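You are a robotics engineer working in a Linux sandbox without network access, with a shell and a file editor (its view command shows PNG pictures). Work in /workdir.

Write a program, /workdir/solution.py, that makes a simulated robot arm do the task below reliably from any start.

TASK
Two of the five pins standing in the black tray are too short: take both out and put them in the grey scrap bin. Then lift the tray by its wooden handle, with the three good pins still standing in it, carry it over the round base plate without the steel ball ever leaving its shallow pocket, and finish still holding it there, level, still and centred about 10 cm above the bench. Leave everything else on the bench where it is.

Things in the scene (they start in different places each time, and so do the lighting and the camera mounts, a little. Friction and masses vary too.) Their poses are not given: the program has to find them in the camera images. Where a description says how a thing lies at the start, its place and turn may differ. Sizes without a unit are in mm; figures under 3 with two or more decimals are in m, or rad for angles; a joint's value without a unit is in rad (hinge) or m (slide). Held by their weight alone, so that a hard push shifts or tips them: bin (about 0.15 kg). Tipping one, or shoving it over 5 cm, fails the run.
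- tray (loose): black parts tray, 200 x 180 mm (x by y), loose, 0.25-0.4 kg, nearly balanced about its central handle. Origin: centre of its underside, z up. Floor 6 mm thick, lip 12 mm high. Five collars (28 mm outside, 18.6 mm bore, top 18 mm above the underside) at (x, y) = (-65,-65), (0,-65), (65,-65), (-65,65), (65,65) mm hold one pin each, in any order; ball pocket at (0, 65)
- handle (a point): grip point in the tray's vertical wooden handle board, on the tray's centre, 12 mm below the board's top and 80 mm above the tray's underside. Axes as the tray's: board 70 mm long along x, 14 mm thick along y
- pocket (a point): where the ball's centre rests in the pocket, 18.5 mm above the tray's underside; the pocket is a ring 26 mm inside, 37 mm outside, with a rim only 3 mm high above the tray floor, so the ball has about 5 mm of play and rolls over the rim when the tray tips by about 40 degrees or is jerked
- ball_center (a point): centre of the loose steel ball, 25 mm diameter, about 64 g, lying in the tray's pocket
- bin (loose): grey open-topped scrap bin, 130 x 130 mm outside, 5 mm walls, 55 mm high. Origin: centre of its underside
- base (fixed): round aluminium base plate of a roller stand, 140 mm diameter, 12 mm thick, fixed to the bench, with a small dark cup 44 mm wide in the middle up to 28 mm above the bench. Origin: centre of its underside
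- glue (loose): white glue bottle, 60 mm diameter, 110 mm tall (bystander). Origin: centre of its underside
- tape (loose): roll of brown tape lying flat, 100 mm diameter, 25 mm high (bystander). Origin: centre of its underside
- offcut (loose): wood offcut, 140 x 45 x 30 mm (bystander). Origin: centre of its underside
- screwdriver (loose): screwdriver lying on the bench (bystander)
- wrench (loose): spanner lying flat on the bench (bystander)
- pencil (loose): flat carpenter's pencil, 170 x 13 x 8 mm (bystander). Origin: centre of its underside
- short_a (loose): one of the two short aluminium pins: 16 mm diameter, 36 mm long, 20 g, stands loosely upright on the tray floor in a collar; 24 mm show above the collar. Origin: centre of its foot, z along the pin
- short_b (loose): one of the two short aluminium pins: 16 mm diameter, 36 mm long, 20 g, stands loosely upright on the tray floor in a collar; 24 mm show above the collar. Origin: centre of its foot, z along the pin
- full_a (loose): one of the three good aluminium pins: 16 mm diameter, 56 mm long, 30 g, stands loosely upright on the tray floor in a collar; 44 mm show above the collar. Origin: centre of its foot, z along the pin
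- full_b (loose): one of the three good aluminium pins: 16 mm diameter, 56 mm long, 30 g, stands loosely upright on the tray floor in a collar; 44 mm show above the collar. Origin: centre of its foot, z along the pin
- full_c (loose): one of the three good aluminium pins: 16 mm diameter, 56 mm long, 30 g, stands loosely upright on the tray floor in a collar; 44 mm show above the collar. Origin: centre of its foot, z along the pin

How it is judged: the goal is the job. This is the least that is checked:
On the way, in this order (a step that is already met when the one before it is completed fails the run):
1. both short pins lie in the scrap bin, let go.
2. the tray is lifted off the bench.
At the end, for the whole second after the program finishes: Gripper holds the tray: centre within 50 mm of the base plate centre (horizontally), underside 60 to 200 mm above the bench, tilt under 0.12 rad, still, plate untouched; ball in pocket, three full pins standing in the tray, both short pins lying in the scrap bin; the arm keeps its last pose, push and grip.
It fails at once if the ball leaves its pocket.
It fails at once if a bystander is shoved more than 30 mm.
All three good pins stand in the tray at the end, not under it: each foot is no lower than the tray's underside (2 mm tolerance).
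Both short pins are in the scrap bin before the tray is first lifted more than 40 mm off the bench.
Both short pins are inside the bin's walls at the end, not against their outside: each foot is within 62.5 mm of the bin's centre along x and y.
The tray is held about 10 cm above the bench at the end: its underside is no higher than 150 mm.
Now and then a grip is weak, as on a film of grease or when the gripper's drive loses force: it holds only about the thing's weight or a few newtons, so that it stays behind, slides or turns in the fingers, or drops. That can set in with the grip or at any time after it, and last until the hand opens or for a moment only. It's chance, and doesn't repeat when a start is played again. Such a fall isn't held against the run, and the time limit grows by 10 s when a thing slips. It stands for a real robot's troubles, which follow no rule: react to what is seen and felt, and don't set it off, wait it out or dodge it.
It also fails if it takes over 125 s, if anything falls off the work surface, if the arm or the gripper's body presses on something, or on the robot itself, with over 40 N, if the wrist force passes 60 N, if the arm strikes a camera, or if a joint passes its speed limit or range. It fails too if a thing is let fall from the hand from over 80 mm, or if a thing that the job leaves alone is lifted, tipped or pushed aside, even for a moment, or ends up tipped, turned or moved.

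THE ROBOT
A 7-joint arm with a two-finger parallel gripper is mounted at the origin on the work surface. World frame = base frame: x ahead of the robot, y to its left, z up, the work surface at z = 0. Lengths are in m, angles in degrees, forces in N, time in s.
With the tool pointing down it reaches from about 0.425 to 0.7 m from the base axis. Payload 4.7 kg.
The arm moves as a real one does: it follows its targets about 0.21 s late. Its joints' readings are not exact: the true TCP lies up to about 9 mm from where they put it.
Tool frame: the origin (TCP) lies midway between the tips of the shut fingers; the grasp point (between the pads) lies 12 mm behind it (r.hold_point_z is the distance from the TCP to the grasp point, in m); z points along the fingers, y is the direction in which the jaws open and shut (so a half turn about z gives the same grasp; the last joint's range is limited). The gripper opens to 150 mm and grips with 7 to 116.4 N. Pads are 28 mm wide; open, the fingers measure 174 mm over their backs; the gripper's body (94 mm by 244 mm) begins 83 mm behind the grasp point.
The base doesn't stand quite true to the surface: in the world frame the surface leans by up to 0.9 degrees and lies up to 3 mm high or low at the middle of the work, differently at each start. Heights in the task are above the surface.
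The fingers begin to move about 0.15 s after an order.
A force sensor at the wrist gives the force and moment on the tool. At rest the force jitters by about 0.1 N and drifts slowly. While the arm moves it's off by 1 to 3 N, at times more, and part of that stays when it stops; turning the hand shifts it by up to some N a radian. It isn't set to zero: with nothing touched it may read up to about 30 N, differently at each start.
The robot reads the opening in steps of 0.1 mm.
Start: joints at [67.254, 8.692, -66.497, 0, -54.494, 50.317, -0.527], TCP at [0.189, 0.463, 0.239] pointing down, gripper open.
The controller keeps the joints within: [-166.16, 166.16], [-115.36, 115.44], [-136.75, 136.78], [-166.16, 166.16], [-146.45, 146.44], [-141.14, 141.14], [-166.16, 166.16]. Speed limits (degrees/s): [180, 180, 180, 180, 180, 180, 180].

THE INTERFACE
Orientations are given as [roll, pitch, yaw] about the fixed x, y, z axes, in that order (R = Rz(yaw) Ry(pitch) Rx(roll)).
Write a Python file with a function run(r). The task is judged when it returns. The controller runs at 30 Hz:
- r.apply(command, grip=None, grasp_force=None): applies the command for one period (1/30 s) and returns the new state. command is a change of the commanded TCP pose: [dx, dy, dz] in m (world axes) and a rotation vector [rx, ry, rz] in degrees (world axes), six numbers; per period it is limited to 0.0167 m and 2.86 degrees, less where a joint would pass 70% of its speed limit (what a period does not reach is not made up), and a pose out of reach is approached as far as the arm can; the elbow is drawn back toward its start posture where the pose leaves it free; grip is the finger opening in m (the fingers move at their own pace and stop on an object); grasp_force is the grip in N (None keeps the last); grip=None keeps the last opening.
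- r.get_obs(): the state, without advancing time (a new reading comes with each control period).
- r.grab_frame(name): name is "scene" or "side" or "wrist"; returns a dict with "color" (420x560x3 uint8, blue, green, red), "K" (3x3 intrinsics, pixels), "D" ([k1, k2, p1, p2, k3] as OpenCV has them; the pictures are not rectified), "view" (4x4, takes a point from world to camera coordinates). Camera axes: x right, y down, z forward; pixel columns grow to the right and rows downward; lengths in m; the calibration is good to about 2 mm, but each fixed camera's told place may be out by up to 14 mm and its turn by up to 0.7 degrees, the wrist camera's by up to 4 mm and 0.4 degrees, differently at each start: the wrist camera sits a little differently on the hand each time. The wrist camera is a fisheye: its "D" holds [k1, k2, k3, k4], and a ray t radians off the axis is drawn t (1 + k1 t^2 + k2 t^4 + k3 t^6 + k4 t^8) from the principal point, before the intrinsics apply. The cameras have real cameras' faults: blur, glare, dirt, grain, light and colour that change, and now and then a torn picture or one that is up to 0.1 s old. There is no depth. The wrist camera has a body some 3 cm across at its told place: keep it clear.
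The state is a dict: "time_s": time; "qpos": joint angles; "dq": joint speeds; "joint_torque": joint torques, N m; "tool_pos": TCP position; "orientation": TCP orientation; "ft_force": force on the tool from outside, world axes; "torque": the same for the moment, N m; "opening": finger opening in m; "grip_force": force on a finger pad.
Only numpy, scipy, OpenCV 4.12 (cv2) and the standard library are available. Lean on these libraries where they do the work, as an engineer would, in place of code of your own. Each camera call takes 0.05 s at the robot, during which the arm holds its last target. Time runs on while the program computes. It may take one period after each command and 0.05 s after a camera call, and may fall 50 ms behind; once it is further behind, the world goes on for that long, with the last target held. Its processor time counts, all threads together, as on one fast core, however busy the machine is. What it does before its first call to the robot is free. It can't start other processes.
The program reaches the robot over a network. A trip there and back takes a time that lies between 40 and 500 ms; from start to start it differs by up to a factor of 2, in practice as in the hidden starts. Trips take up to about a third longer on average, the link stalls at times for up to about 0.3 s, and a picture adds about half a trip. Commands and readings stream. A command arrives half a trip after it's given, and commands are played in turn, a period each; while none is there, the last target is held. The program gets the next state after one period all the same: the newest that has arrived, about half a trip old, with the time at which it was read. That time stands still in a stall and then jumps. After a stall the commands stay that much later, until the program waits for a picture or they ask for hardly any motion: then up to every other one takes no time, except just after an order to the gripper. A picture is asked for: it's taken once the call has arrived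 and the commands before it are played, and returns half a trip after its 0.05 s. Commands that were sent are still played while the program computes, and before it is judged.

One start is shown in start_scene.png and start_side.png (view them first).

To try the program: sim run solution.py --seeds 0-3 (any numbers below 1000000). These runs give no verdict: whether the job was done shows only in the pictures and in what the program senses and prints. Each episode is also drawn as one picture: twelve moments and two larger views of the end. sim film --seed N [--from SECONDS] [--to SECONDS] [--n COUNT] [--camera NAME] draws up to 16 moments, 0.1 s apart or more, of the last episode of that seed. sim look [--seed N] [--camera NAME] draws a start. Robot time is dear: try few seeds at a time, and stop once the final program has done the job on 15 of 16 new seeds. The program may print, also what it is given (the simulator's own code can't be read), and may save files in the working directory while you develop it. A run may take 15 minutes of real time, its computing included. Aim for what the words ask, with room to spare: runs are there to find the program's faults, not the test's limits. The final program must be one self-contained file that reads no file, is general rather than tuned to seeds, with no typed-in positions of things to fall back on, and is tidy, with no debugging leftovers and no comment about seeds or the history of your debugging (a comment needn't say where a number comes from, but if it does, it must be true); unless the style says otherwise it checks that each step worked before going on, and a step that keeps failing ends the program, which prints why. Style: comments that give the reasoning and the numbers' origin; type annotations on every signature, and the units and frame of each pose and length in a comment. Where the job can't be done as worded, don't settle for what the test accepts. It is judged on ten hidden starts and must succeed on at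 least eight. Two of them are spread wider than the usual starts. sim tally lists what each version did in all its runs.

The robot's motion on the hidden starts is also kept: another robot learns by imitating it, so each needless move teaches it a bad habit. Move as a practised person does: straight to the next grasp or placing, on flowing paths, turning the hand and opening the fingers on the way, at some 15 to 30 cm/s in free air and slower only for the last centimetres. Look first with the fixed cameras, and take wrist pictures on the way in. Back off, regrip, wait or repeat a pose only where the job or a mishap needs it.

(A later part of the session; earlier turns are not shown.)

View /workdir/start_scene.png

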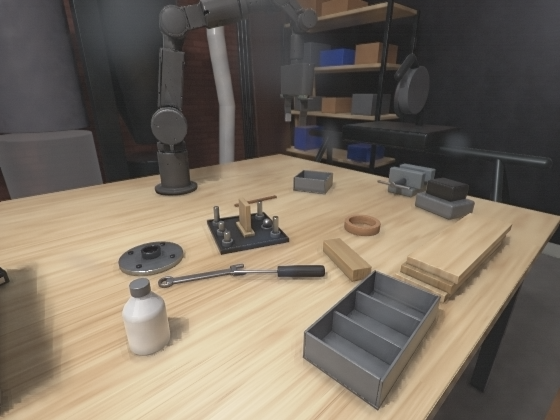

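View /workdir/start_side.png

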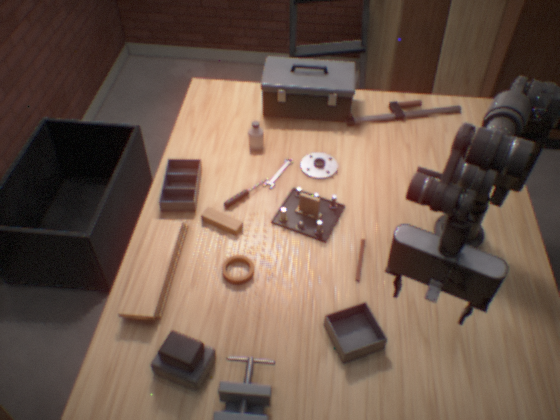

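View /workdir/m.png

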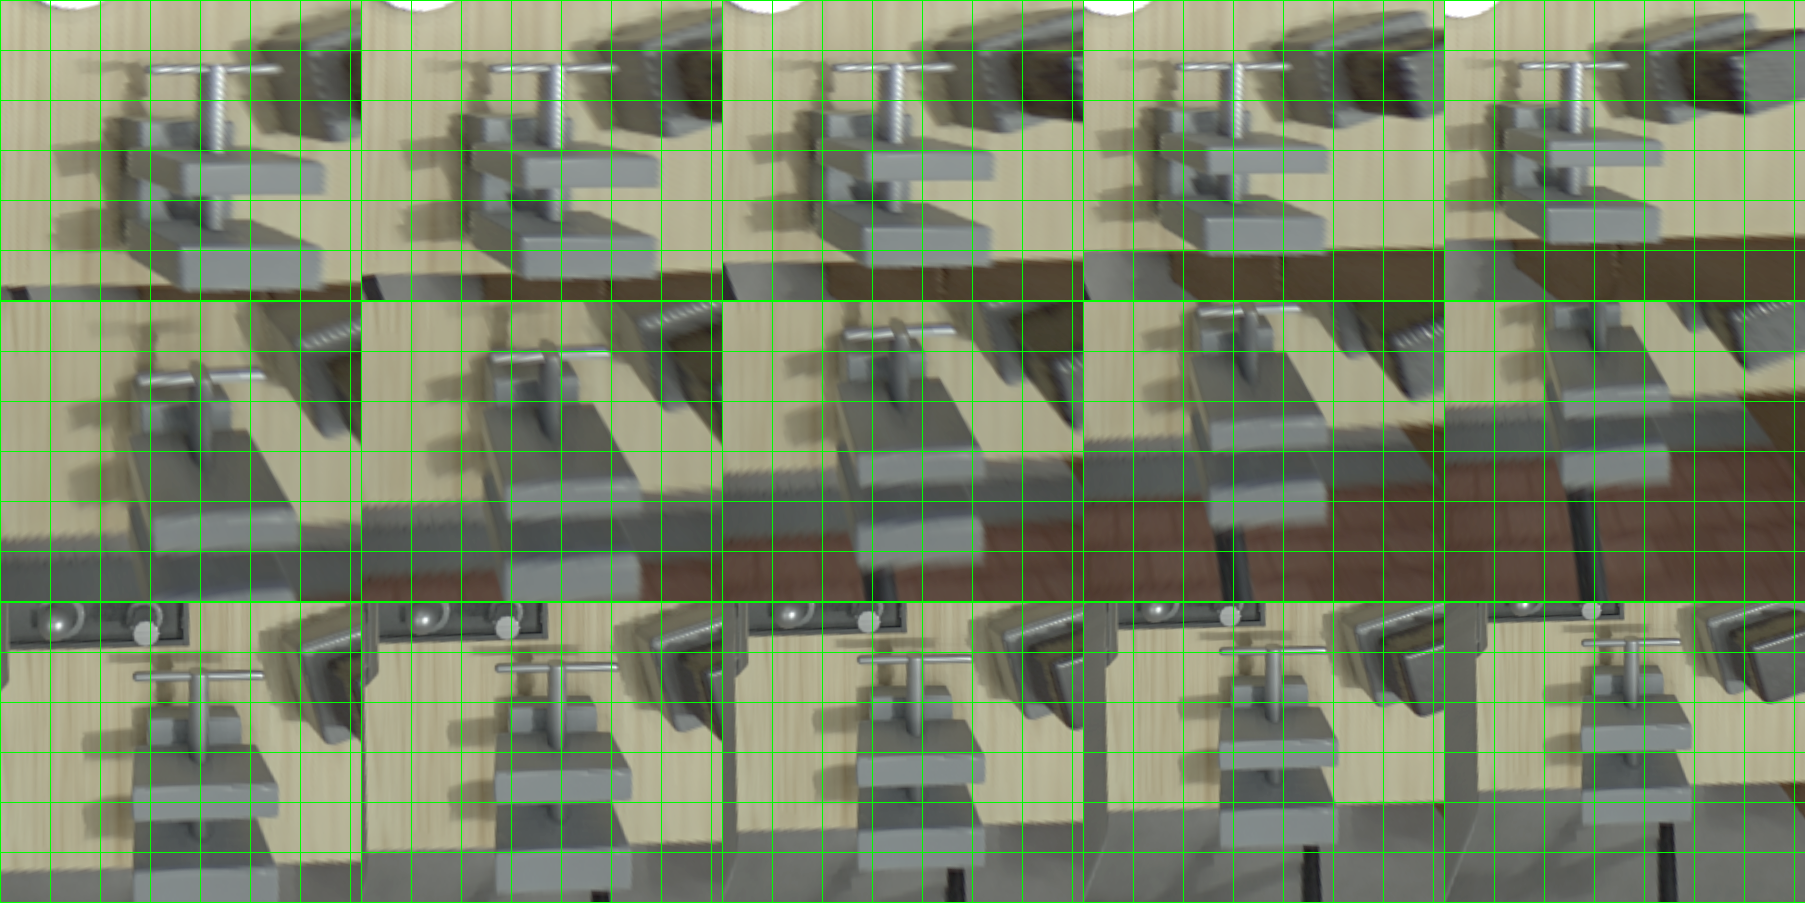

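```bash
cd /workdir; cp solution.py sol_dbg.py; python - <<'E'
import ed,re
from ed import *
rep("REACH = (0.40, 0.70)  # from the base axis, for stations that can be chosen freely\n",
"REACH = (0.40, 0.70)  # from the base axis, for stations that can be chosen freely\nFULL_REACH = 0.755  # tried on the robot: at carrying height the arm is straight at 0.77\n")
rep("HOLD_HEIGHT = 0.100  # the tray's underside above the bench at the end","HOLD_HEIGHT = 0.105  # the tray's underside at the end: 10 cm, erring upwards because the bench may lean")
rep("np.radians(80), 0.40)","np.radians(70), 0.40)  # the turn plus joint 1's stays under the controller's cap")
between("    def make_room","    # ---- the pins",'''    def bulky_near(self, thing: Sighting) -> Array:
        """World points on bulky furniture, corrected by the side camera's error at a thing close by."""
        return self.bulky + (thing.pose - thing.surveyed)[:3]

''')
rep('''@dataclass(frozen=True)
class Pace''','''def make_room(station: Array, footprint: Array, points: Array, slack: float) -> tuple[Array, float]:
    """A station turned, and if need be shifted by up to `slack`, as little as keeps a footprint off world points.

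    Returns it with the gap that is left. The arm's reach and the wrist's range are respected too.
    """
    changes = grid(span(slack, 0.01), span(slack, 0.01), [0.0], span(np.radians(100), np.radians(5)))
    changes = changes[np.hypot(changes[:, 0], changes[:, 1]) < slack + 1e-6]
    stations = station + changes
    room = gaps(stations, footprint, points[np.linalg.norm(points[:, :2] - station[:2], axis=1) < 0.21])
    crowding = np.maximum(CLEARANCE + CELL - room, 0).sum(axis=1)  # a sum still ranks stations that all overlap
    overreach = np.maximum(np.hypot(stations[:, 0], stations[:, 1]) - FULL_REACH, 0)
    # A shift of 1 cm is as bad as a turn of 40 degrees.
    cost = (20 * (crowding + np.hypot(changes[:, 0], changes[:, 1])) + 0.3 * np.abs(changes[:, 3])
            + 100 * overreach + 1e3 * ~wrist_allows(stations))
    best = int(np.argmin(cost))
    return stations[best], float(room[best].min(initial=np.inf))


@dataclass(frozen=True)
class Pace''')
rep("self.make_room(station, BODY, self.bin, 0.01)","make_room(station, BODY, self.bulky_near(self.bin), 0.01)")
rep("self.make_room(goal, HELD_TRAY, self.base, 0.03)","make_room(goal, HELD_TRAY, self.bulky_near(self.base), 0.03)  # 5 cm off centre is allowed")
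rep('''The fingers fit between the pins at any heading."""
        self.move(np.r_[self.on_tray([*SLOTS[slot], PIN_GRASP]), self.arm.station[3]])
''','''The fingers fit between the pins at any heading."""
        station = np.r_[self.on_tray([*SLOTS[slot], PIN_GRASP]), self.arm.station[3]]
        # So low down, the body is level with the top of the glue bottle.
        cap = np.empty((0, 3)) if self.glue is None else circle(self.glue.pose[:3], CAP_RADIUS, 8)[0]
        self.move(make_room(station, BODY, cap, 0.0)[0])
''')
rep("GLUE_RADIUS, GLUE_HEIGHT = 0.030, 0.110\n","GLUE_RADIUS, GLUE_HEIGHT = 0.030, 0.110\n")
rep('''BULKY_HEIGHT = 0.155  # not from the task: the toolbox's lid as measured, taken for anything large and unknown
''','''# Not in the task, but measured (m).
GLUE_SHOULDER, CAP_FOOT, CAP_RADIUS = 0.072, 0.096, 0.015
BULKY_HEIGHT = 0.155  # the toolbox's lid, taken for anything large and unknown
''')
between('''    """The bottle's foot''','def lying_pin','''    """The bottle's foot, its flanks up to the shoulder, and its cap."""
    foot, tangents = circle([0.0, 0.0, 0.0], GLUE_RADIUS, 16)
    near = foot[:, :2] @ eye[:2] > 0
    return join([(foot[near], tangents[near]), flanks(GLUE_RADIUS, 0.0, GLUE_SHOULDER, eye, 8),
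                 drum(CAP_RADIUS, CAP_FOOT, GLUE_HEIGHT, eye, 10), flanks(CAP_RADIUS, CAP_FOOT, GLUE_HEIGHT, eye, 2)])


''')
rep('''def base_shape''','''def flanks(radius: float, low: float, high: float, eye: Array, count: int) -> Edges:
    """The two straight lines in the outline of an upright cylinder."""
    side = radius * np.array([-eye[1], eye[0]]) / np.hypot(eye[0], eye[1])
    return join([line([*xy, low], [*xy, high], count) for xy in (side, -side)])


def base_shape''')
between("    sides = PIN_RADIUS * np.outer","def finger_shape",'''    return join([circle([0.0, 0.0, half], PIN_RADIUS, 12), (foot[near], tangents[near]),
                 flanks(PIN_RADIUS, -half, half, eye, 4)])


''')
rep("if score > 0.42 else None","if score > 0.45 else None")
rep('''        return self.bench + np.maximum((over * obstacles[:, 3]).max(axis=1), CLUTTER_HEIGHT) + hang + CLEARANCE''',
'''        anywhere = GLUE_HEIGHT if self.glue is None else CLUTTER_HEIGHT  # a bottle that was not found may be anywhere
        return self.bench + np.maximum((over * obstacles[:, 3]).max(axis=1), anywhere) + hang + CLEARANCE''')
rep('''        told = frame["view"] if''','''        self.arm.take_stock(np.linalg.inv(frame["view"]) @ self.mount)
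        told = frame["view"] if''')
rep('''    def dwell(self''','''    def take_stock(self, tool: Array) -> None:
        """Compare the commands with the tool's transform at rest, since motion cut off at a limit is not made up."""
        rotation = Rotation.from_matrix(tool[:3, :3])
        turn = (rotation * self.rotation.inv()).as_rotvec()
        # Friction in the joints alone leaves up to 5 mm and a degree.
        if np.linalg.norm(tool[:3, 3] - self.station[:3]) > 0.008 or np.linalg.norm(turn) > 0.04:
            self.station, self.rotation = np.r_[tool[:3, 3], self.station[3] + turn[2]], rotation

    def dwell(self''')
between('''        tried: list[Array] = []
        for _ in range(TRIES):
            tried.append(self.tray_lookout''','''        raise Failure("the wrist camera cannot make out the tray and''','''        tried: list[Array] = []
        for _ in range(TRIES):
            tried.append(self.tray_lookout(goal, heading, tried))
            self.move(tried[-1])
            # A second picture, searched more widely, is cheaper than a move: the first may be torn, or the tray moved.
            for reach in (0.018 if self.tray_seen else 0.048, 0.048):
                view = self.wrist_view()
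                if self.measure_tray(view, reach):
                    if satisfied():
                        return view
                    break
''')
rep('''            if self.hold_tray():
                return
''','''            if self.hold_tray():
                print("Done: the short pins are in the bin and the tray is held over the base plate.")
                return
''')
rep("np.hypot(*station[:2]) > 0.78","np.hypot(*station[:2]) > FULL_REACH + 0.02")
ed.s=re.sub(r"\n *(if score > \.4: )?print\('DBG[^\n]*","",ed.s)
save()
E
grep -n DBG solution.py; awk 'length>120{print FILENAME":"FNR": "length}' solution.py; sed -n '/^def find/,$p' solution.py | head -420
```

```bash
cd /workdir; sed -n '/^def find/,$p' solution.py | tail -n +421; sed -n 1,75p solution.py
```

```text
solution.py:544: 121
solution.py:737: 121
solution.py:791: 128
solution.py:846: 121
solution.py:895: 122
solution.py:921: 121
solution.py:950: 121
solution.py:1048: 122
solution.py:1061: 123
def find(side: View, scene: View, plan: Array, shape: Shape, height: float, size: float, count: int,
         turns: Sequence[float], taken: Sequence[Array]) -> tuple[float, Array]:
    """Score and pose of the blob in the side camera's plan that both fixed cameras see most like a shape.

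    The blob is about `size` in radius and `height` above the bench; places in `taken` (poses) are passed over.
    """
    relief = ndimage.gaussian_filter(plan, size / CELL) - 0.7 * ndimage.gaussian_filter(plan, 2.2 * size / CELL)
    # What is above the bench shows in the plan pushed away from the camera.
    places = PLAN + (side.eye - PLAN) * [1, 1, 0] * height / side.eye[2]
    radius = np.hypot(places[..., 0], places[..., 1])
    peaks = (relief == ndimage.maximum_filter(relief, 7)) & (radius > 0.3) & (radius < 0.9)
    for pose in taken:
        peaks &= np.linalg.norm(places - pose[:3], axis=-1) > 0.08
    matches = [side.search(shape, np.r_[place, 0, 0, 0], 0.045, 0.005, turns)
               for place in places[peaks][np.argsort(-relief[peaks])[:count]]]
    matches.sort(key=lambda match: -match[0])
    # The two cameras' errors add up to some 5 cm on the bench. The side camera looks down on the things
    # and the scene camera across them, with some behind others, so the first counts double.
    nudges = (0.0,) if len(turns) == 1 else (-0.06, 0.0, 0.06)
    return max((((2 * score + scene.search(shape, pose, 0.054, 0.003, nudges)[0]) / 3, pose)
                for score, pose in matches[:3]), key=lambda match: match[0], default=(0.0, np.zeros(6)))


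def bulky_rim(side: View) -> Array:
    """World points along the rim of furniture on the bench, such as the toolbox, as the side camera has them."""
    pixels = side.project(PLAN)
    light, blueness = sample(side.light, pixels), sample(side.blueness, pixels)
    # Darker and greyer than the bare wood, which takes up most of each row of the plan.
    unlike = (np.percentile(light, 70, axis=1, keepdims=True) - light
              + blueness - np.percentile(blueness, 30, axis=1, keepdims=True))
    # None of the job's things fills 27 cm across; the closing first wipes out latches and glints.
    unlike = ndimage.grey_opening(ndimage.grey_closing(unlike, 5), (9, 27), mode="constant")
    bulky = unlike > max(0.4, 0.7 * unlike.max())  # shadows reach about half the contrast of the thing
    return PLAN[ndimage.binary_dilation(bulky) & ~ndimage.binary_erosion(bulky, iterations=3)]


class Sighting:
    """Where a thing stands on the bench: its pose, and about how far (m) that may be out."""

    def __init__(self, shape: Shape, pose: Array) -> None:
        self.shape, self.pose, self.error = shape, pose.copy(), 0.02
        self.surveyed = pose  # as the side camera has it

    def refine(self, view: View, bench: float) -> None:
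        """Take the pose from a wrist picture, if that shows the thing better than any before."""
        guess = np.r_[self.pose[:2], bench, self.pose[3:]]
        error = 0.002 + 0.02 * float(np.linalg.norm(view.eye[:2] - guess[:2]))  # slanting rays lose accuracy
        if error >= self.error or view.sees(view.trace(self.shape, guess)[1]).mean() < 0.7:
            return
        score, pose = view.search(self.shape, guess, 0.027, 0.003, span(0.1, 0.05))
        pose, share = view.fit(self.shape, pose, pose, [0.01, 0.01, 0.002, 0.002, 0.002, 0.05], (2.0, 1.7))
        if score > 0.4 and share > 0.5:
            self.pose, self.error = pose, error


# ---------------------------------------------------------------- motion

def make_room(station: Array, footprint: Array, points: Array, slack: float) -> tuple[Array, float]:
    """A station turned, and if need be shifted by up to `slack`, as little as keeps a footprint off world points.

    Returns it with the gap that is left. The arm's reach and the wrist's range are respected too.
    """
    changes = grid(span(slack, 0.01), span(slack, 0.01), [0.0], span(np.radians(100), np.radians(5)))
    changes = changes[np.hypot(changes[:, 0], changes[:, 1]) < slack + 1e-6]
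    stations = station + changes
    room = gaps(stations, footprint, points[np.linalg.norm(points[:, :2] - station[:2], axis=1) < 0.21])
    crowding = np.maximum(CLEARANCE + CELL - room, 0).sum(axis=1)  # a sum still ranks stations that all overlap
    overreach = np.maximum(np.hypot(stations[:, 0], stations[:, 1]) - FULL_REACH, 0)
    # A shift of 1 cm is as bad as a turn of 40 degrees.
    cost = (20 * (crowding + np.hypot(changes[:, 0], changes[:, 1])) + 0.3 * np.abs(changes[:, 3])
            + 100 * overreach + 1e3 * ~wrist_allows(stations))
    best = int(np.argmin(cost))
    return stations[best], float(room[best].min(initial=np.inf))


@dataclass(frozen=True)
class Pace:
    """Cruising speeds (m/s level, m/s up or down, rad/s) and the time (s) to reach them."""
    level: float
    vertical: float
    turn: float
    ramp: float


BRISK = Pace(0.28, 0.18, np.radians(70), 0.40)  # the turn plus joint 1's stays under the controller's cap
# At most 0.5 m/s^2, like a tilt of 3 degrees, where the ball needs 40 to leave its pocket.
GENTLE = Pace(0.19, 0.13, np.radians(35), 0.60)


def progress(cruise_time: float, ramp: float) -> Array:
    """Share of a move done after each period: half-cosine ramps around a steady speed."""
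    ramp = min(ramp, np.sqrt(cruise_time * ramp))  # a short move keeps the acceleration, not the speed
    total = max(cruise_time + ramp, 2 * ramp, PERIOD)
    count = int(np.ceil(total / PERIOD))
    times = (np.arange(count) + 0.5) * total / count
    speed = 1 - np.cos(np.pi * np.clip(np.minimum(times, total - times) / max(ramp, PERIOD), 0, 1))
    return np.cumsum(speed) / speed.sum()


def route(start: Array, goal: Array, floor: Callable[[Array], Array], pace: Pace) -> Array:
    """Stations, one a period, from start to goal; `floor` gives the least TCP height at stations.

    The path is straight if that is clear. Otherwise a rise and a descent overlap the level move as far as
    the floor allows, which makes one arch.
    """
    change = goal - start
    level = max(np.linalg.norm(change[:2]) / pace.level, abs(change[3]) / pace.turn)

    def floors(stations: Array) -> Array:
        # Within 2 mm and 2 degrees of either end the hand is in its way in or out.
        at_end = [(np.linalg.norm(stations[:, :2] - end[:2], axis=1) < 0.002) & (np.abs(stations[:, 3] - end[3]) < 0.035)
                  for end in (start, goal)]
        return np.where(at_end[0] | at_end[1], -np.inf, floor(stations))

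    path = start + progress(max(level, abs(change[2]) / pace.vertical), pace.ramp)[:, None] * change
    if (path[:, 2] >= floors(path)).all():
        return path
    path = start + progress(level, pace.ramp)[:, None] * change
    needed = floors(path)
    top = max(needed.max() + 0.01, start[2], goal[2])  # 1 cm in hand lets the corners be round

    def climb(low: float, wanted: Array) -> tuple[Array, int]:
        """Heights from low to the top, and by how many periods they must lead the level move."""
        heights = low + (top - low) * progress((top - low) / pace.vertical, pace.ramp)
        return heights, max(0, int((np.searchsorted(heights, wanted) - np.arange(len(wanted))).max()))

    (rise, lead), (fall, lag) = climb(start[2], needed), climb(goal[2], needed[::-1])
    lag = max(lag, max(len(rise), len(fall)) - lead - len(path))
    path = np.pad(path, ((lead, lag), (0, 0)), mode="edge")
    path[:lead] = start
    rise, fall = (np.pad(heights, (0, len(path) - len(heights)), mode="edge") for heights in (rise, fall))
    path[:, 2] = rise + fall[::-1] - top
    return np.vstack([path, goal])


class Arm:
    """Streams stations to the robot and watches the readings, which come back about half a second late."""

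    def __init__(self, robot: Any) -> None:
        self.robot = robot
        self.state: dict[str, Any] = robot.get_obs()
        # Commands are changes of the commanded pose, which is the start pose, not the slightly sagging reading.
        self.station = START.copy()
        self.lean = np.zeros(3)  # of the hand away from straight down: rotation vector, world axes
        self.rotation = hand_rotation(self.station[3])
        self.grip: Optional[float] = None
        self.force: Optional[float] = None
        self.holding = False  # from the order to grip until the readings show the fingers open or empty
        self.weak_for = 0.0  # how long the shut fingers have pressed with much less than the force asked for
        self.lost_at: Optional[Array] = None  # the station as read when the fingers shut on nothing

    def send(self, station: Array) -> None:
        """Command a station for one period."""
        rotation = Rotation.from_rotvec(self.lean) * hand_rotation(station[3])
        command = np.r_[station[:3] - self.station[:3], (rotation * self.rotation.inv()).as_rotvec(degrees=True)]
        before, self.state = self.state, self.robot.apply(command, grip=self.grip, grasp_force=self.force)
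        self.station, self.rotation = station.copy(), rotation
        # Pins are 16 mm thick and the handle 14, so under 10 mm there is nothing between the pads.
        if self.holding and self.state["opening"] < 0.010:
            self.holding = False
            self.lost_at = np.r_[self.state["tool_pos"], np.radians(self.state["orientation"][2]) + np.pi]
        elif self.holding and self.grip and self.state["opening"] > self.grip - 0.005:
            self.holding = False
        weak = self.grip == 0.0 and all(state["opening"] < 0.018 and state["grip_force"] < 0.4 * self.force
                                        for state in (before, self.state))
        self.weak_for = self.weak_for + self.state["time_s"] - before["time_s"] if weak else 0.0

    def take_stock(self, tool: Array) -> None:
        """Compare the commands with the tool's transform at rest, since motion cut off at a limit is not made up."""
        rotation = Rotation.from_matrix(tool[:3, :3])
        turn = (rotation * self.rotation.inv()).as_rotvec()
        # Friction in the joints alone leaves up to 5 mm and a degree.
        if np.linalg.norm(tool[:3, 3] - self.station[:3]) > 0.008 or np.linalg.norm(turn) > 0.04:
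            self.station, self.rotation = np.r_[tool[:3, 3], self.station[3] + turn[2]], rotation

    def dwell(self, seconds: float) -> None:
        """Stay at the last station."""
        for _ in range(round(seconds / PERIOD)):
            self.send(self.station)

    def follow(self, path: Array, lean: Optional[Array] = None, firmly: bool = False) -> None:
        """Play a path of stations, coming to a lean on the way.

        Raises Mishap if the hand bumps, if the load is lost, or, when it is to be held firmly, if the grip fades.
        """
        watching, rest_force = self.lost_at is None, np.array(self.state["ft_force"])
        recent_force = rest_force.copy()
        leans = np.linspace(self.lean, self.lean if lean is None else lean, len(path))
        for k, station in enumerate(path):
            step, self.lean = station - self.station, leans[k]
            self.send(station)
            recent_force += 0.5 * (self.state["ft_force"] - recent_force)  # rides out single spikes
            if np.linalg.norm(recent_force - rest_force) > BUMP_FORCE:
                for earlier in path[k::-1][:30]:  # a second back, to before the touch
                    self.send(earlier)
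                raise Mishap("the hand bumped into something")
            lost = watching and self.lost_at is not None
            if lost or (firmly and self.weak_for > 0.12):  # longer than the squeeze takes to build up
                for share in np.linspace(1, 0, 9)[1:]:  # brake
                    self.send(self.station + share * step)
                raise Mishap("the load slipped out of the fingers" if lost else "the grip lost its force")

    def close(self, force: float) -> None:
        """Grip. The fingers start 0.15 s late, by when the arm has arrived, and need 0.2 s to shut and squeeze."""
        self.dwell(0.1)
        self.grip, self.force, self.holding, self.lost_at = 0.0, force, True, None
        self.dwell(0.35)

    def open(self) -> None:
        """Let go. The watch on the load stays on, for the readings from before the release are still to come."""
        self.dwell(0.1)
        self.grip = max(OPENING, self.state["opening"] + 0.012)
        self.dwell(0.2)


# ---------------------------------------------------------------- the job

class Job:
    """What is known about the bench, and the steps of the job. All poses are in the world frame."""

    def __init__(self, robot: Any) -> None:
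        self.robot, self.arm = robot, Arm(robot)
        self.survey()
        self.calibrate()
        self.bench = 0.0  # height of the bench at the tray, as the arm's readings have it
        self.tray_seen = False  # by the wrist camera
        self.taken: list[int] = []  # slots that have been emptied
        self.album: list[View] = []  # wrist pictures from before the first pin was last gripped
        self.evidence: dict[Layout, float] = {
            (ball, pair): 0.0 for ball in MIDDLE_SLOTS
            for pair in itertools.combinations([slot for slot in range(len(SLOTS)) if slot != ball], 2)}

    # ---- seeing

    def fixed_view(self, name: str) -> View:
        """A new picture from a fixed camera."""
        frame = self.robot.grab_frame(name)
        return View(frame, np.array(frame["view"]), fisheye=False, mask_hand=False)

    def wrist_view(self, to_tool: Optional[Array] = None) -> View:
        """A new wrist picture, once the arm has caught up: of the world, or of a frame that is fixed to the tool."""
        self.arm.dwell(0.2)
        frame = self.robot.grab_frame("wrist")
        self.arm.take_stock(np.linalg.inv(frame["view"]) @ self.mount)
        told = frame["view"] if to_tool is None else self.mount @ to_tool
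        return View(frame, self.mount_fix @ told, fisheye=True, mask_hand=True)

    def survey(self) -> None:
        """Find the tray, the bin, the base plate and the glue, to within the fixed cameras' 3 cm or so."""
        for _ in range(TRIES):
            side, scene = self.fixed_view("side"), self.fixed_view("scene")
            plan = sample(side.not_wood(), side.project(PLAN))
            tray = find(side, scene, plan, tray_shape, 0.01, 0.06, 5, np.radians(np.arange(0, 180, 6)), [])
            base = find(side, scene, plan, base_shape, 0.01, 0.035, 9, [0.0], [tray[1]])
            bin_ = find(side, scene, plan, bin_shape, 0.03, 0.04, 7, np.radians(np.arange(0, 90, 7.5)),
                        [tray[1], base[1]])
            if min(tray[0], base[0], bin_[0]) > 0.45:  # true matches score over 0.5, chance ones under 0.4
                break
        else:
            raise Failure("the fixed cameras do not show the tray, the bin and the base plate")
        self.tray = tray[1]
        self.base, self.bin = Sighting(base_shape, base[1]), Sighting(bin_shape, bin_[1])
        score, pose = find(side, scene, plan, glue_shape, 0.05, 0.018, 30, [0.0], [tray[1], base[1], bin_[1]])
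        self.glue = Sighting(glue_shape, pose) if score > 0.45 else None
        self.bulky = bulky_rim(side)

    def calibrate(self) -> None:
        """Correct the wrist camera's told mount by where the open fingertips show."""
        for _ in range(TRIES):
            frame = self.robot.grab_frame("wrist")
            state = self.robot.get_obs()
            self.mount = frame["view"] @ tool_matrix(state)  # tool frame to camera frame
            view, fingers = View(frame, self.mount, fisheye=True, mask_hand=False), finger_shape(state["opening"])
            _, pose = view.search(fingers, np.zeros(6), 0.007, 0.0007)
            # A shift and a tilt of the camera look alike from one distance, so all is put down to the shift.
            pose, share = view.fit(fingers, pose, np.zeros(6), [0.003, 0.003, 0.003, 1e-5, 1e-5, 0.004])
            if share > 0.6:
                self.mount_fix = self.mount @ pose_matrix(pose) @ np.linalg.inv(self.mount)
                self.lens = View(frame, self.mount_fix @ frame["view"], fisheye=True, mask_hand=True)
                return
        raise Failure("the wrist camera does not show the fingertips")

    def on_tray(self, points: Array) -> Array:
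        """World positions of points (..., 3) in the tray's frame."""
        return transform(pose_matrix(self.tray), np.asarray(points, float))

    def layout(self) -> Layout:
        """The layout that the pictures so far favour."""
        return max(self.evidence, key=self.evidence.get)

    def pins(self, layout: Optional[Layout] = None) -> dict[int, float]:
        """The length of the pin in each slot that has one, for a layout or else the likeliest."""
        ball, pair = layout or self.layout()
        return {slot: SHORT_LENGTH if slot in pair else FULL_LENGTH
                for slot in range(len(SLOTS)) if slot != ball and slot not in self.taken}

    def certainty(self, slot: int) -> float:
        """By how much the best layout with a short pin in a slot beats the best without."""
        best = [max((score for (_, pair), score in self.evidence.items() if (slot in pair) == short), default=-np.inf)
                for short in (True, False)]
        return best[0] - best[1]

    def layout_scores(self, view: View, pose: Array, shifts: Array, together: bool) -> dict[Layout, Array]:
        """Summed scores of each layout's pin tops for a tray pose: per world shift, or with each top at its own best."""
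        tops = {(slot, length): view.disc_scores(transform(pose_matrix(pose), np.r_[xy, TRAY_FLOOR + length]), shifts)
                for slot, xy in enumerate(SLOTS) for length in (SHORT_LENGTH, FULL_LENGTH)}
        return {layout: sum(tops[pin] if together else tops[pin].max() for pin in self.pins(layout).items())
                for layout in self.evidence}

    def measure_tray(self, view: View, reach: float) -> bool:
        """Update the tray's pose and the evidence on its pins from a wrist picture; False if it is not seen."""
        _, rough = view.search(tray_shape, self.tray, reach, 0.003, span(3 * reach, 0.035))
        outline, _ = view.fit(tray_shape, rough, rough, [0.02, 0.02, 0.006, 0.004, 0.004, 0.1], (4.0, 2.5))
        # Shadows can pull the outline off by some mm and degrees, most of all along the line of sight,
        # so every layout of pins is tried at every such change.
        sight = (outline[:3] - view.eye) / (view.eye[2] - outline[2])
        shifts = grid(span(0.007, 0.0014), span(0.007, 0.0014), span(0.012, 0.006)) @ np.vstack([np.eye(3)[:2], sight])
        _, layout, pose = max(
            ((self.evidence[layout] + scores.max(), layout, outline + np.r_[shifts[scores.argmax()], 0, 0, turn])
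             for turn in span(0.025, 0.025)
             for layout, scores in self.layout_scores(view, outline + [0, 0, 0, 0, 0, turn], shifts, True).items()),
            key=lambda match: match[0])
        prior, spread = np.r_[rough[:3], 0.0, 0.0, rough[5]], [0.02, 0.02, 0.008, 0.01, 0.01, 0.1]
        pose, _ = view.fit(loaded_tray(self.pins(layout)), pose, prior, spread)
        # On that pose the heights of the tops tell short from full; each pin has 1.3 mm of play in its collar.
        scores = self.layout_scores(view, pose, grid(span(0.0014, 0.0007), span(0.0014, 0.0007), [0.0]), False)
        evidence = {layout: total + float(scores[layout]) for layout, total in self.evidence.items()}
        layout = max(evidence, key=evidence.get)
        pose, share = view.fit(loaded_tray(self.pins(layout)), pose, prior, spread, (2.0, 1.7))
        if share < 0.55:
            return False
        pose[:3] = view.eye + RANGE_SCALE * (pose[:3] - view.eye)
        if not self.tray_seen:
            # The side camera's error is nearly the same all over the bench.
            shift = np.r_[pose[:2] - self.tray[:2], 0.0]
            for thing in self.things():
                thing.pose[:3] += shift
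                thing.refine(self.lens, pose[2])
        self.tray, self.bench, self.evidence, self.tray_seen = pose, float(pose[2]), evidence, True
        for thing in self.things():
            thing.refine(view, self.bench)
        return True

    def things(self) -> list[Sighting]:
        """The things beside the tray that are kept track of."""
        return [thing for thing in (self.bin, self.base, self.glue) if thing is not None]

    def visible(self, stations: Array, points: Array) -> Array:
        """Whether the wrist camera would see world points past the hand: (station, point)."""
        offsets = points[None] - stations[:, None, :3]
        flat = along_across(offsets, stations[:, None, 3])
        pixels = self.lens.pixels_of(transform(self.mount, np.dstack([-flat[..., 0], flat[..., 1], -offsets[..., 2]])))
        return sample(self.lens.clear, pixels) > 0.99

    def eyes(self, stations: Array) -> Array:
        """World positions of the wrist camera at stations."""
        back, _, up = -np.linalg.inv(self.mount)[:3, 3]
        return stations[:, :3] + np.c_[back * np.cos(stations[:, 3]), back * np.sin(stations[:, 3]), np.full(len(stations), up)]

    def lookouts(self, target: Array) -> Array:
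        """Reachable stations around a world point from which a wrist picture might be taken."""
        angle, distance, turn = grid(span(np.pi, np.pi / 18), np.arange(0.09, 0.27, 0.025), span(2.1, 0.175)).T
        stations = np.c_[target[0] + distance * np.cos(angle), target[1] + distance * np.sin(angle),
                         np.full(len(angle), self.bench + LOOK_HEIGHT), self.arm.station[3] + turn]
        radius = np.hypot(stations[:, 0], stations[:, 1])
        return stations[wrist_allows(stations) & (radius > REACH[0]) & (radius < REACH[1])]

    def detour(self, stations: Array, goal: Array, heading: Optional[float]) -> Array:
        """Path length (m) to a goal by way of each station; a radian of turning counts as 7 cm."""
        here = self.arm.station
        turning = np.abs(stations[:, 3] - here[3]) + (0.0 if heading is None else np.abs(heading - stations[:, 3]))
        return (np.linalg.norm(stations[:, :2] - here[:2], axis=1)
                + np.linalg.norm(stations[:, :2] - goal[:2], axis=1) + 0.07 * turning)

    def tray_lookout(self, goal: Array, heading: Optional[float], avoid: Sequence[Array]) -> Array:
        """The station most nearly on the way to a goal (world) that shows the tray well and is not near `avoid`."""
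        stations = self.lookouts(self.tray)
        tops = np.c_[SLOTS, np.full(len(SLOTS), TRAY_FLOOR + SHORT_LENGTH)]
        room = 0.018 if self.tray_seen else 0.035  # around each top: its own size and the tray's uncertainty
        around = np.vstack([circle(top, room, 6)[0] for top in tops])
        hidden_tops = 1 - self.visible(stations, self.on_tray(around)).mean(axis=1)
        rim = np.vstack([line([*a, 0.0], [*b, 0.0], 4)[0] for a, b, _ in box_sides(TRAY_HALF, np.zeros(3))])
        hidden_rim = 1 - self.visible(stations, self.on_tray(rim)).mean(axis=1)
        # Short and full tops part by 3 pixels from 7 cm beside the camera, and blur together beyond 26 cm.
        eyes = transform(np.linalg.inv(pose_matrix(self.tray)), self.eyes(stations))
        aside = np.linalg.norm(eyes[:, None, :2] - SLOTS, axis=-1)
        badly_placed = np.maximum(0.07 - aside.min(axis=1), 0) + 0.5 * np.maximum(aside.max(axis=1) - 0.26, 0)
        cost = self.detour(stations, goal, heading) + 3.0 * hidden_tops + 0.3 * hidden_rim + 4.0 * badly_placed
        cost += 0.3 * np.linalg.norm(stations[:, :2] - goal[:2], axis=1)  # a near picture leaves less to the joints
        for station in avoid:
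            cost += np.linalg.norm(stations[:, :2] - station[:2], axis=1) < 0.06
        return stations[np.argmin(cost)]

    def look_at_tray(self, goal: Array, heading: Optional[float], satisfied: Callable[[], bool]) -> View:
        """Measure the tray on the way to a goal (world), and from elsewhere if that leaves a doubt."""
        tried: list[Array] = []
        for _ in range(TRIES):
            tried.append(self.tray_lookout(goal, heading, tried))
            self.move(tried[-1])
            # A second picture, searched more widely, is cheaper than a move: the first may be torn, or the tray moved.
            for reach in (0.018 if self.tray_seen else 0.048, 0.048):
                view = self.wrist_view()
                if self.measure_tray(view, reach):
                    if satisfied():
                        return view
                    break
        raise Failure("the wrist camera cannot make out the tray and its pins")

    # ---- moving

    def obstacles(self, with_tray: bool) -> Array:
        """What stands on the bench as upright cylinders: rows of world x, y, radius and height above the bench."""
        walls = np.vstack([np.linspace(a, b, 12) for a, b, _ in box_sides(np.full(2, BIN_HALF - BIN_WALL), np.zeros(3))])
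        rows = [[*xy, BIN_WALL, BIN_HEIGHT] for xy in self.bin.pose[:2] + along_across(walls, -self.bin.pose[5])]
        rows.append([*self.base.pose[:2], BASE_RADIUS, CUP_HEIGHT])
        if self.glue is not None:
            rows.append([*self.glue.pose[:2], GLUE_RADIUS, GLUE_HEIGHT])
        if with_tray:
            parts = [(SLOTS[self.layout()[0]], POCKET_RADIUS, BALL_TOP)]
            parts += [(xy, COLLAR_RADIUS, COLLAR_TOP) for xy in SLOTS]
```

```text
            parts += [(SLOTS[slot], PIN_RADIUS, TRAY_FLOOR + length) for slot, length in self.pins().items()]
            for x in span(0.030, 0.010):  # the handle, and its foot as sized from pictures
                parts += [((x, 0.0), 0.009, HANDLE_TOP), ((x, 0.0), 0.015, COLLAR_TOP)]
            rows += [[*self.on_tray([*xy, 0.0])[:2], radius, height] for xy, radius, height in parts]
        return np.array(rows)

    def floor(self, stations: Array, footprint: Array, hang: float, with_tray: bool) -> Array:
        """Least TCP height at stations for something of a footprint that hangs below the TCP."""
        obstacles = self.obstacles(with_tray)
        over = gaps(stations, footprint, obstacles) < obstacles[:, 2] + CLEARANCE
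        anywhere = GLUE_HEIGHT if self.glue is None else CLUTTER_HEIGHT  # a bottle that was not found may be anywhere
        return self.bench + np.maximum((over * obstacles[:, 3]).max(axis=1), anywhere) + hang + CLEARANCE

    def move(self, goal: Array, hang: float = 0.0) -> None:
        """Take the hand, empty or with a pin hanging below it, to a station."""
        path = route(self.arm.station, goal, lambda at: self.floor(at, FINGERS, hang, True), BRISK)
        self.arm.follow(path, lean=np.zeros(3))

    def bulky_near(self, thing: Sighting) -> Array:
        """World points on bulky furniture, corrected by the side camera's error at a thing close by."""
        return self.bulky + (thing.pose - thing.surveyed)[:3]

    # ---- the pins

    def sure_slots(self) -> list[int]:
        """The slots that surely hold a short pin: about half a top's score separates them from any other reading."""
        return [slot for slot in self.pins() if self.certainty(slot) > 0.35]

    def short_top(self, slot: int) -> Array:
        """World position of the top of a short pin upright in a slot."""
        return self.on_tray([*SLOTS[slot], TRAY_FLOOR + SHORT_LENGTH])

    def grip_pin(self, slot: int) -> None:
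        """Come down on the short pin in a slot and grip it. The fingers fit between the pins at any heading."""
        station = np.r_[self.on_tray([*SLOTS[slot], PIN_GRASP]), self.arm.station[3]]
        # So low down, the body is level with the top of the glue bottle.
        cap = np.empty((0, 3)) if self.glue is None else circle(self.glue.pose[:3], CAP_RADIUS, 8)[0]
        self.move(make_room(station, BODY, cap, 0.0)[0])
        self.arm.close(PIN_FORCE)

    def pick_pin(self) -> None:
        """Grip a short pin in the tray: the nearer one, unless the other is surer. The next look adds to the evidence."""
        left = [slot for slot, length in self.pins().items() if length == SHORT_LENGTH]
        goal = self.short_top(left[0]) if self.taken else self.tray
        self.album.append(self.look_at_tray(goal, None, lambda: bool(self.sure_slots())))
        slot = min(self.sure_slots(), key=lambda s: np.linalg.norm(self.short_top(s) - self.arm.station[:3])
                   - min(self.certainty(s), 0.6))
        self.grip_pin(slot)
        self.taken.append(slot)
        self.evidence = {layout: score for layout, score in self.evidence.items() if slot in layout[1]}

    def bin_pin(self) -> None:
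        """Take the pin in the fingers to the bin and let it go, each of the two to its own side."""
        yaw = (self.bin.pose[5] + np.pi / 4) % (np.pi / 2) - np.pi / 4  # of the wall most nearly along x
        place = self.bin.pose[:2] + (0.014 if len(self.taken) == 1 else -0.014) * np.array([np.cos(yaw), np.sin(yaw)])
        station = np.r_[place, self.bench + BIN_WALL + RELEASE_GAP + PIN_HANG, self.arm.station[3]]
        station, gap = make_room(station, BODY, self.bulky_near(self.bin), 0.01)
        if gap < CLEARANCE:  # then the body stays above what is near; the pin falls 6 cm, within the 8 allowed
            station[2] = self.bench + BULKY_HEIGHT + CLEARANCE - BODY_RISE
        self.move(station, PIN_HANG)
        self.arm.open()

    def over_bin(self, point: Array, margin: float) -> bool:
        """Whether a world point is inside the bin's walls, seen from above, by a margin."""
        return bool(np.abs(along_across(point[:2] - self.bin.pose[:2], self.bin.pose[5])).max() < BIN_HALF - margin)

    def spot_pin(self, view: View, around: Array, radius: float) -> Optional[tuple[Shape, Array]]:
        """Shape and pose of a loose short pin outside the bin, near a world point, that earlier pictures do not show."""
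        view, tile = view.without(self.obstacles(True), self.bench), 0.048
        offsets = grid(span(radius, tile), span(radius, tile))
        matches = []
        for place in around[:2] + offsets[np.linalg.norm(offsets, axis=1) <= radius]:
            for shape, height, turns in ((lying_pin, PIN_RADIUS, np.arange(12) * np.pi / 12),
                                         (standing_pin, SHORT_LENGTH / 2, [0.0])):
                guess = np.r_[place, self.ground(place) + height, 0, 0, 0]
                matches.append((*view.search(shape, guess, 0.026, 0.002, turns), shape, height))
        best, found = 0.3, None
        for _, pose, shape, height in sorted(matches, key=lambda match: -match[0])[:8]:
            pose[2] = self.ground(pose[:2]) + height
            score, pose = view.search(shape, pose, 0.005, 0.001, span(0.2, 0.05))
            before = max(old.search(shape, pose, 0.006, 0.0015)[0] for old in (self.lens, *self.album))
            # A pin scores about 0.7; parts of the tools and of the tape come to 0.6.
            if score > 0.6 and score - before > best and not self.over_bin(pose, 0.0):
                best, found = score - before, (shape, pose)
        return found

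    def ground(self, place: Array) -> float:
        """World height of what a pin would lie on at a world x, y: the tray's floor or the bench."""
        in_tray = (np.abs(along_across(place - self.tray[:2], self.tray[5])) < TRAY_HALF).all()
        return self.bench + (TRAY_FLOOR if in_tray else 0.0)

    def still_in_collar(self, view: View, slot: int) -> bool:
        """Whether a short pin's top shows over a slot, up to 6 mm aside, for it may lean."""
        top = view.eye + (self.short_top(slot) - view.eye) / RANGE_SCALE
        shifts = grid(span(0.006, 0.001), span(0.006, 0.001), [0.0])
        # An empty collar's bore is a disc as well, but no lighter than the tray's floor.
        floor = sample(view.light, view.project(self.on_tray(grid([-0.07, 0.07], span(0.03, 0.01), [TRAY_FLOOR])))[None])
        lighter = sample(view.light, view.project(top + shifts)[None])[0] > np.median(floor) + 0.2
        return bool((view.disc_scores(top, shifts) * lighter).max() > 0.4)

    def look_around(self, place: Array, avoid: list[Array]) -> View:
        """A wrist picture of the bench around a world point, from somewhere not yet in `avoid`."""
        stations = self.lookouts(place)
        around = np.vstack([circle([*place[:2], self.bench], radius, 12)[0] for radius in (0.03, 0.08)])
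        cost = self.detour(stations, place, None) + 2.0 * (1 - self.visible(stations, around).mean(axis=1))
        cost += 10 * (cdist(stations[:, :2], self.bulky[:, :2]) < 0.1).any(axis=1)
        for station in avoid:
            cost += np.linalg.norm(stations[:, :2] - station[:2], axis=1) < 0.12
        avoid.append(stations[np.argmin(cost)])
        self.move(avoid[-1])
        return self.wrist_view()

    def stray_grasp(self, view: View, shape: Shape, pose: Array) -> tuple[Array, float]:
        """The station and opening for a loose pin with the barest ground under the fingers and room for the body."""
        if shape is lying_pin:  # by its flanks or by its ends, the fingertips 4 mm above the ground
            options = [(pose[5] + k * np.pi / 2, SHORT_LENGTH if k % 2 else 2 * PIN_RADIUS) for k in range(-6, 7)]
            height = pose[2] - 0.004
        else:
            options = [(self.arm.station[3] + turn, 2 * PIN_RADIUS) for turn in span(np.pi / 2, np.pi / 6)]
            height = pose[2]
        things = self.obstacles(True)
        tall = np.vstack([things, np.c_[self.bulky[:, :2], np.tile([CELL, BULKY_HEIGHT], (len(self.bulky), 1))]])
        above_body = self.bench + tall[:, 3] - height - BODY_RISE
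        busy = np.linalg.norm(view.direction, axis=2)
        choices = []
        for (heading, width), offset in itertools.product(options, (0.0, -0.007, 0.007)):
            placing = pose_matrix(np.r_[pose[:2], height - 0.004, 0, 0, heading])
            station = np.r_[transform(placing, np.array([offset, 0, 0.004])), heading]
            reach = width / 2 + np.linspace(0.006, 0.021, 6)  # an open finger stands 9 to 21 mm off the pin
            ground = grid(offset + span(0.015, 0.003), np.r_[-reach, reach], [0.0])
            cost = float(sample(busy, view.project(transform(placing, ground))[None]).mean())
            cost += 0.03 * abs(heading - self.arm.station[3]) + 5 * abs(offset) + 4 * (width - 2 * PIN_RADIUS)
            fingertips = np.array([0.014, 0.014, width / 2 + 0.021])
            # Most of the body is 1 cm higher than its lowest parts, so that much overlap is only a risk.
            overlap = max(0.0, (above_body * (gaps(station[None], BODY, tall)[0] < tall[:, 2] + 0.005)).max())
            blocked = (overlap > 0.01 or not wrist_allows(station)
                       or (gaps(station[None], fingertips, things) < things[:, 2]).any())
            choices.append((cost + 100 * overlap + 10 * blocked, station, width + 0.018))
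        cost, station, opening = min(choices, key=lambda choice: choice[0])
        if cost > 10 or np.hypot(*station[:2]) > FULL_REACH + 0.02:
            raise Failure("the fallen pin lies where the hand cannot get at it")
        return station, opening

    def recover_pin(self) -> None:
        """Grip the pin that slipped again: in its collar if it stayed behind, or else where it came to rest."""
        place, slot = self.arm.lost_at, self.taken[-1]
        self.arm.grip = OPENING
        if np.linalg.norm(place[:2] - self.short_top(slot)[:2]) < 0.06:
            view = self.look_at_tray(self.short_top(slot), None, lambda: True)
            if self.still_in_collar(view, slot):
                return self.grip_pin(slot)
        tried: list[Array] = []
        last: Optional[Array] = None
        for _ in range(2 * TRIES):
            view = self.look_around(place, tried) if last is None else self.wrist_view()
            found = self.spot_pin(view, place, 0.24 if last is None else 0.12)
            if found is None:
                if len(tried) == 3:
                    break
                last = None
                continue
            shape, pose = found
            if last is not None and np.linalg.norm(pose[:2] - last[:2]) < 0.003:  # two pictures agree: it lies still
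                station, self.arm.grip = self.stray_grasp(view, shape, pose)
                self.move(station)
                return self.arm.close(PIN_FORCE)
            place, last = pose[:3], pose
            if np.linalg.norm(place[:2] - view.eye[:2]) > 0.2:  # too slanting a view to grasp by
                tried, last = [], None
        if np.linalg.norm(place[:2] - self.bin.pose[:2]) > 2 * BIN_HALF:
            raise Failure("a pin fell and cannot be found")
        print("A pin fell by the bin and is nowhere outside it, so it is taken to be inside.")
        self.arm.lost_at = None

    def scrap_pins(self) -> None:
        """Get both short pins into the bin, beginning with one that a mishap has left astray or in the fingers."""
        # A pin lost 3 cm inside the walls has fallen into the bin all the same.
        if self.arm.lost_at is not None and not self.over_bin(self.arm.lost_at, 0.03):
            self.recover_pin()
        if self.arm.holding and self.arm.grip == 0.0:
            self.bin_pin()
        elif not self.arm.holding:
            self.arm.grip = OPENING
        while len(self.taken) < 2:
            self.pick_pin()
            self.bin_pin()

    # ---- the tray

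    def handle_station(self) -> Array:
        """Where to grip the handle: of the half turns that the wrist allows here and over the base, the nearest."""
        headings = self.tray[5] + np.pi * np.arange(-3, 4)
        here, there = (np.c_[np.tile(point, (len(headings), 1)), headings]
                       for point in (self.on_tray([0, 0, HANDLE_GRASP]), self.base.pose[:3]))
        return here[np.argmin(np.abs(headings - self.arm.station[3]) + 1e3 * ~(wrist_allows(here) & wrist_allows(there)))]

    def carry_floor(self, stations: Array) -> Array:
        """Least TCP height at stations with the tray in the hand."""
        return self.floor(stations, HELD_TRAY, HANDLE_GRASP, False)

    def tray_slip(self, heading: float) -> Array:
        """How far the tray, gripped at a heading, has slid down (m) and swung about its y (rad) in the fingers.

        Between flat pads it can do little else. The picture is read in the frame that the tray would have
        without any slip, with its origin at the grasp point.
        """
        half_turn = np.pi * round((self.tray[5] - heading) / np.pi)
        to_tool = np.diag([-1.0, 1.0, -1.0, 1.0]) @ pose_matrix(np.array([0, 0, self.robot.hold_point_z, 0, 0, half_turn]))
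        shape = hanging_tray(self.layout()[0], HANDLE_GRASP + self.robot.hold_point_z)
        guesses = grid([0.0], [0.0], np.linspace(0.003, -0.021, 5), [0.0], span(0.24, 0.06), [0.0])
        for _ in range(TRIES):
            view = self.wrist_view(to_tool)
            _, pose = max((view.search(shape, guess, 0.006, 0.0015) for guess in guesses), key=lambda match: match[0])
            pose, share = view.fit(shape, pose, np.zeros(6), [0.003, 0.002, 0.01, 0.005, 0.06, 0.005])
            pose[:3] = view.eye + RANGE_SCALE * (pose[:3] - view.eye)
            self.arm.follow(self.arm.station[None], firmly=True)  # a fresh reading, in case it has gone meanwhile
            if share > 0.2:  # the hand hides about half of it
                return np.array([-pose[2], pose[4]])
        raise Failure("the wrist camera cannot make out the tray in the hand")

    def grip_tray(self) -> None:
        """Look at the tray on the way and grip its handle."""
        station = self.handle_station()
        self.look_at_tray(station, station[3], lambda: True)
        self.move(self.handle_station())
        self.arm.close(TRAY_FORCE)

    def carry_tray(self) -> None:
        """Carry the gripped tray over the base plate and see that it hangs level and high enough."""
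        start = self.arm.station
        goal = np.r_[self.base.pose[:2], self.bench + HOLD_HEIGHT + HANDLE_GRASP, start[3]]
        goal, _ = make_room(goal, HELD_TRAY, self.bulky_near(self.base), 0.03)  # 5 cm off centre is allowed
        goal[2] = max(goal[2], self.carry_floor(goal[None])[0])  # higher only where the glue is in the way
        self.arm.follow(route(start, goal, self.carry_floor, GENTLE), firmly=True)
        slip = self.tray_slip(start[3])
        slight = np.array([0.008, 0.06])  # beyond the picture's errors, and half the tilt that is allowed
        if (np.abs(slip) < slight).all():
            return
        print(f"The tray has slid {1000 * slip[0]:.0f} mm and swung {slip[1]:.2f} rad in the fingers.")
        # The hand makes up for a slip that has stopped, as long as a third of the pads is still on the board.
        if slip[0] < 0.018:
            yaw = self.tray[5] + goal[3] - start[3]
            self.arm.follow(goal + np.outer(progress(0.6, 0.4), [0, 0, max(slip[0], 0.0), 0]),
                            lean=-slip[1] * np.array([-np.sin(yaw), np.cos(yaw), 0.0]), firmly=True)
            if (np.abs(self.tray_slip(start[3]) - slip) < slight / 2).all():
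                return
        raise Mishap("the tray keeps slipping in the fingers")

    def set_down(self, start: Array) -> None:
        """Put the tray back at the station where it was gripped, the one place known to be clear, and let go."""
        on_board = HANDLE_TOP - HANDLE_GRASP  # the furthest it can have slid
        above = start + [0, 0, on_board + 0.004, 0]
        self.arm.follow(route(self.arm.station, above, lambda at: self.carry_floor(at) + on_board, GENTLE),
                        lean=np.zeros(3))
        # Shut fingers would hit the handle, so the readings must first show that it is still between them.
        self.arm.follow(np.tile(above, (round(0.7 / PERIOD), 1)))
        self.arm.force = PIN_FORCE  # light, so that the pads slide down the board if the tray lands early
        self.arm.follow(above + np.outer(progress(0.8, 0.4), start - above))
        self.arm.open()
        self.arm.dwell(0.5)

    def hold_tray(self) -> bool:
        """Bring the gripped tray to its place, gripping afresh if it slips; False if it left the fingers."""
        start = self.arm.station
        for _ in range(TRIES):
            try:
                self.carry_tray()
                return True
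            except Mishap as mishap:
                self.report(mishap)
            try:
                if self.arm.lost_at is None:
                    self.set_down(start)
            except Mishap as mishap:
                self.report(mishap)
                if self.arm.lost_at is None:
                    raise Failure("the tray cannot be set down") from mishap
            if self.arm.lost_at is not None:
                # It is below where it was lost, and has turned as the hand had.
                turn = (self.arm.lost_at[3] - start[3] + np.pi) % (2 * np.pi) - np.pi
                self.tray = np.r_[self.arm.lost_at[:2], self.bench, 0, 0, self.tray[5] + turn]
                self.arm.lost_at, self.arm.grip = None, OPENING
                return False
            self.arm.close(TRAY_FORCE)
        raise Failure("the grip on the tray keeps slipping")

    # ---- the whole job

    def report(self, mishap: Mishap) -> None:
        """Print a mishap with its time."""
        print(f"At {self.arm.state['time_s']:.1f} s {mishap}.")

    def do(self) -> None:
        """Do what is still to be done, until the tray is held or mishaps keep coming.

        A release is confirmed on the way to the next look, so a pin that fell just short of the bin
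        breaks off that move and is fetched first.
        """
        self.arm.grip = OPENING
        for _ in range(2 * TRIES):
            try:
                self.scrap_pins()
                self.grip_tray()
            except Mishap as mishap:
                self.report(mishap)
                continue
            if self.hold_tray():
                print("Done: the short pins are in the bin and the tray is held over the base plate.")
                return
        raise Failure("too many mishaps")


def run(r: Any) -> None:
    """Do the job, or print why it had to be given up."""
    try:
        Job(r).do()
    except Failure as reason:
        print(f"Stopped: {reason}")
"""Put the two short pins in the scrap bin, then hold the tray level over the base plate.

Things are found by matching their known edges to the pictures: roughly in the fixed cameras, then
exactly in a wrist picture taken on the way to each grasp. The wrist camera is first calibrated on the
fingertips, so what it measures is relative to the hand and the arm's own error largely drops out.

Lengths are in m, angles in rad, forces in N and times in s, unless a comment says otherwise.
A "pose" is [x, y, z, roll, pitch, yaw] of a thing's own frame in the world frame. The hand points down;
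its "heading" is the world direction, about z, of the side that carries the camera (tool -x), and the
jaws close across it. A "station" is [x, y, z, heading] of the TCP in the world frame.
"""
from __future__ import annotations

import copy
import itertools
from dataclasses import dataclass
from typing import Any, Callable, Iterable, Optional, Sequence

import cv2
import numpy as np
from scipy import ndimage
from scipy.optimize import least_squares
from scipy.spatial.distance import cdist
from scipy.spatial.transform import Rotation

Array = np.ndarray
Edges = tuple[Array, Array]  # points (n, 3) in m and their unit tangents (n, 3), in a thing's own frame
Shape = Callable[[Array], Edges]  # the edges that show from an eye point (m, the thing's own frame)
Layout = tuple[int, tuple[int, int]]  # the slot of the ball, and the slots of the two short pins

# Sizes from the task (m, each in the thing's own frame; heights above its underside).
TRAY_HALF = np.array([0.100, 0.090])
TRAY_FLOOR, TRAY_LIP, COLLAR_TOP, COLLAR_RADIUS = 0.006, 0.012, 0.018, 0.014
HANDLE_HALF, HANDLE_TOP = np.array([0.035, 0.007]), 0.092
# Five collars and the pocket. The outline looks the same after a half turn, so either middle slot may hold the ball.
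SLOTS = 0.065 * np.array([[-1, -1], [0, -1], [1, -1], [-1, 1], [0, 1], [1, 1]])
MIDDLE_SLOTS = (1, 4)
PIN_RADIUS, SHORT_LENGTH, FULL_LENGTH = 0.008, 0.036, 0.056
POCKET_RADIUS, BALL_TOP = 0.0185, 0.031
BIN_HALF, BIN_WALL, BIN_HEIGHT = 0.065, 0.005, 0.055
BASE_RADIUS, BASE_HEIGHT, CUP_RADIUS, CUP_HEIGHT = 0.070, 0.012, 0.022, 0.028
GLUE_RADIUS, GLUE_HEIGHT = 0.030, 0.110
CLUTTER_HEIGHT = 0.030  # the offcut, the tallest bystander but for the glue
# Not in the task, but measured (m).
GLUE_SHOULDER, CAP_FOOT, CAP_RADIUS = 0.072, 0.096, 0.015
BULKY_HEIGHT = 0.155  # the toolbox's lid, taken for anything large and unknown

# The robot, from the task.
PERIOD = 1 / 30
START = np.array([0.189, 0.463, 0.239, np.radians(67.8)])  # station; heading = joint 1 - joint 7
WRIST_RANGE = np.radians(150)  # heading against the arm's bearing: joint 7's 166 degrees less a reserve
REACH = (0.40, 0.70)  # from the base axis, for stations that can be chosen freely
FULL_REACH = 0.755  # tried on the robot: at carrying height the arm is straight at 0.77
# Footprints are rectangles about the TCP: [ahead, behind, to either side] of the heading.
BODY = np.array([0.080, 0.047, 0.122])  # the gripper's body; ahead, its camera bracket as sized from pictures
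BODY_RISE = 0.083  # the lowest parts of the body above the TCP, the bracket and the finger slides, from pictures
# Pixels of the wrist picture that the hand can cover at openings up to 40 mm, traced from pictures.
HAND_IN_PICTURE = np.array([[0, 232], [180, 238], [236, 238], [240, 218], [257, 218], [257, 176], [335, 176],
                            [335, 218], [350, 218], [354, 238], [400, 236], [560, 228], [560, 420], [0, 420]])
RANGE_SCALE = 0.991  # touching the handle showed that the wrist camera puts the tray 3 mm in 340 too far away

# Grasps (m, N).
OPENING = 0.038  # 11 mm of room each side of a pin, and 16 mm between a finger's back and the next pin
FINGERS = np.array([0.014, 0.014, OPENING / 2 + 0.022])  # footprint; they bow out to about 22 mm behind the pads
HELD_TRAY = TRAY_HALF[[0, 0, 1]]  # footprint
PIN_GRASP = 0.026  # TCP above the tray's underside: 8 mm over the collar, 16 mm of the pin in the pads
PIN_HANG = PIN_GRASP - TRAY_FLOOR  # a held pin's foot below the TCP
HANDLE_GRASP = 0.064  # TCP above the tray's underside: the whole pad is on the board, around the grip point
PIN_FORCE, TRAY_FORCE = 20.0, 70.0  # the tray needs more, so that its imbalance cannot turn it in the pads
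RELEASE_GAP = 0.022  # a pin's foot above the bin's floor: clear of a pin that lies there already
HOLD_HEIGHT = 0.105  # the tray's underside at the end: 10 cm, erring upwards because the bench may lean
LOOK_HEIGHT = 0.135  # TCP above the bench for wrist pictures: clear of the handle and of the glue
CLEARANCE = 0.015  # kept above and beside everything that is passed
BUMP_FORCE = 20.0  # well over the force sensor's error in motion, well under the 60 N limit
TRIES = 4  # of any one step
```

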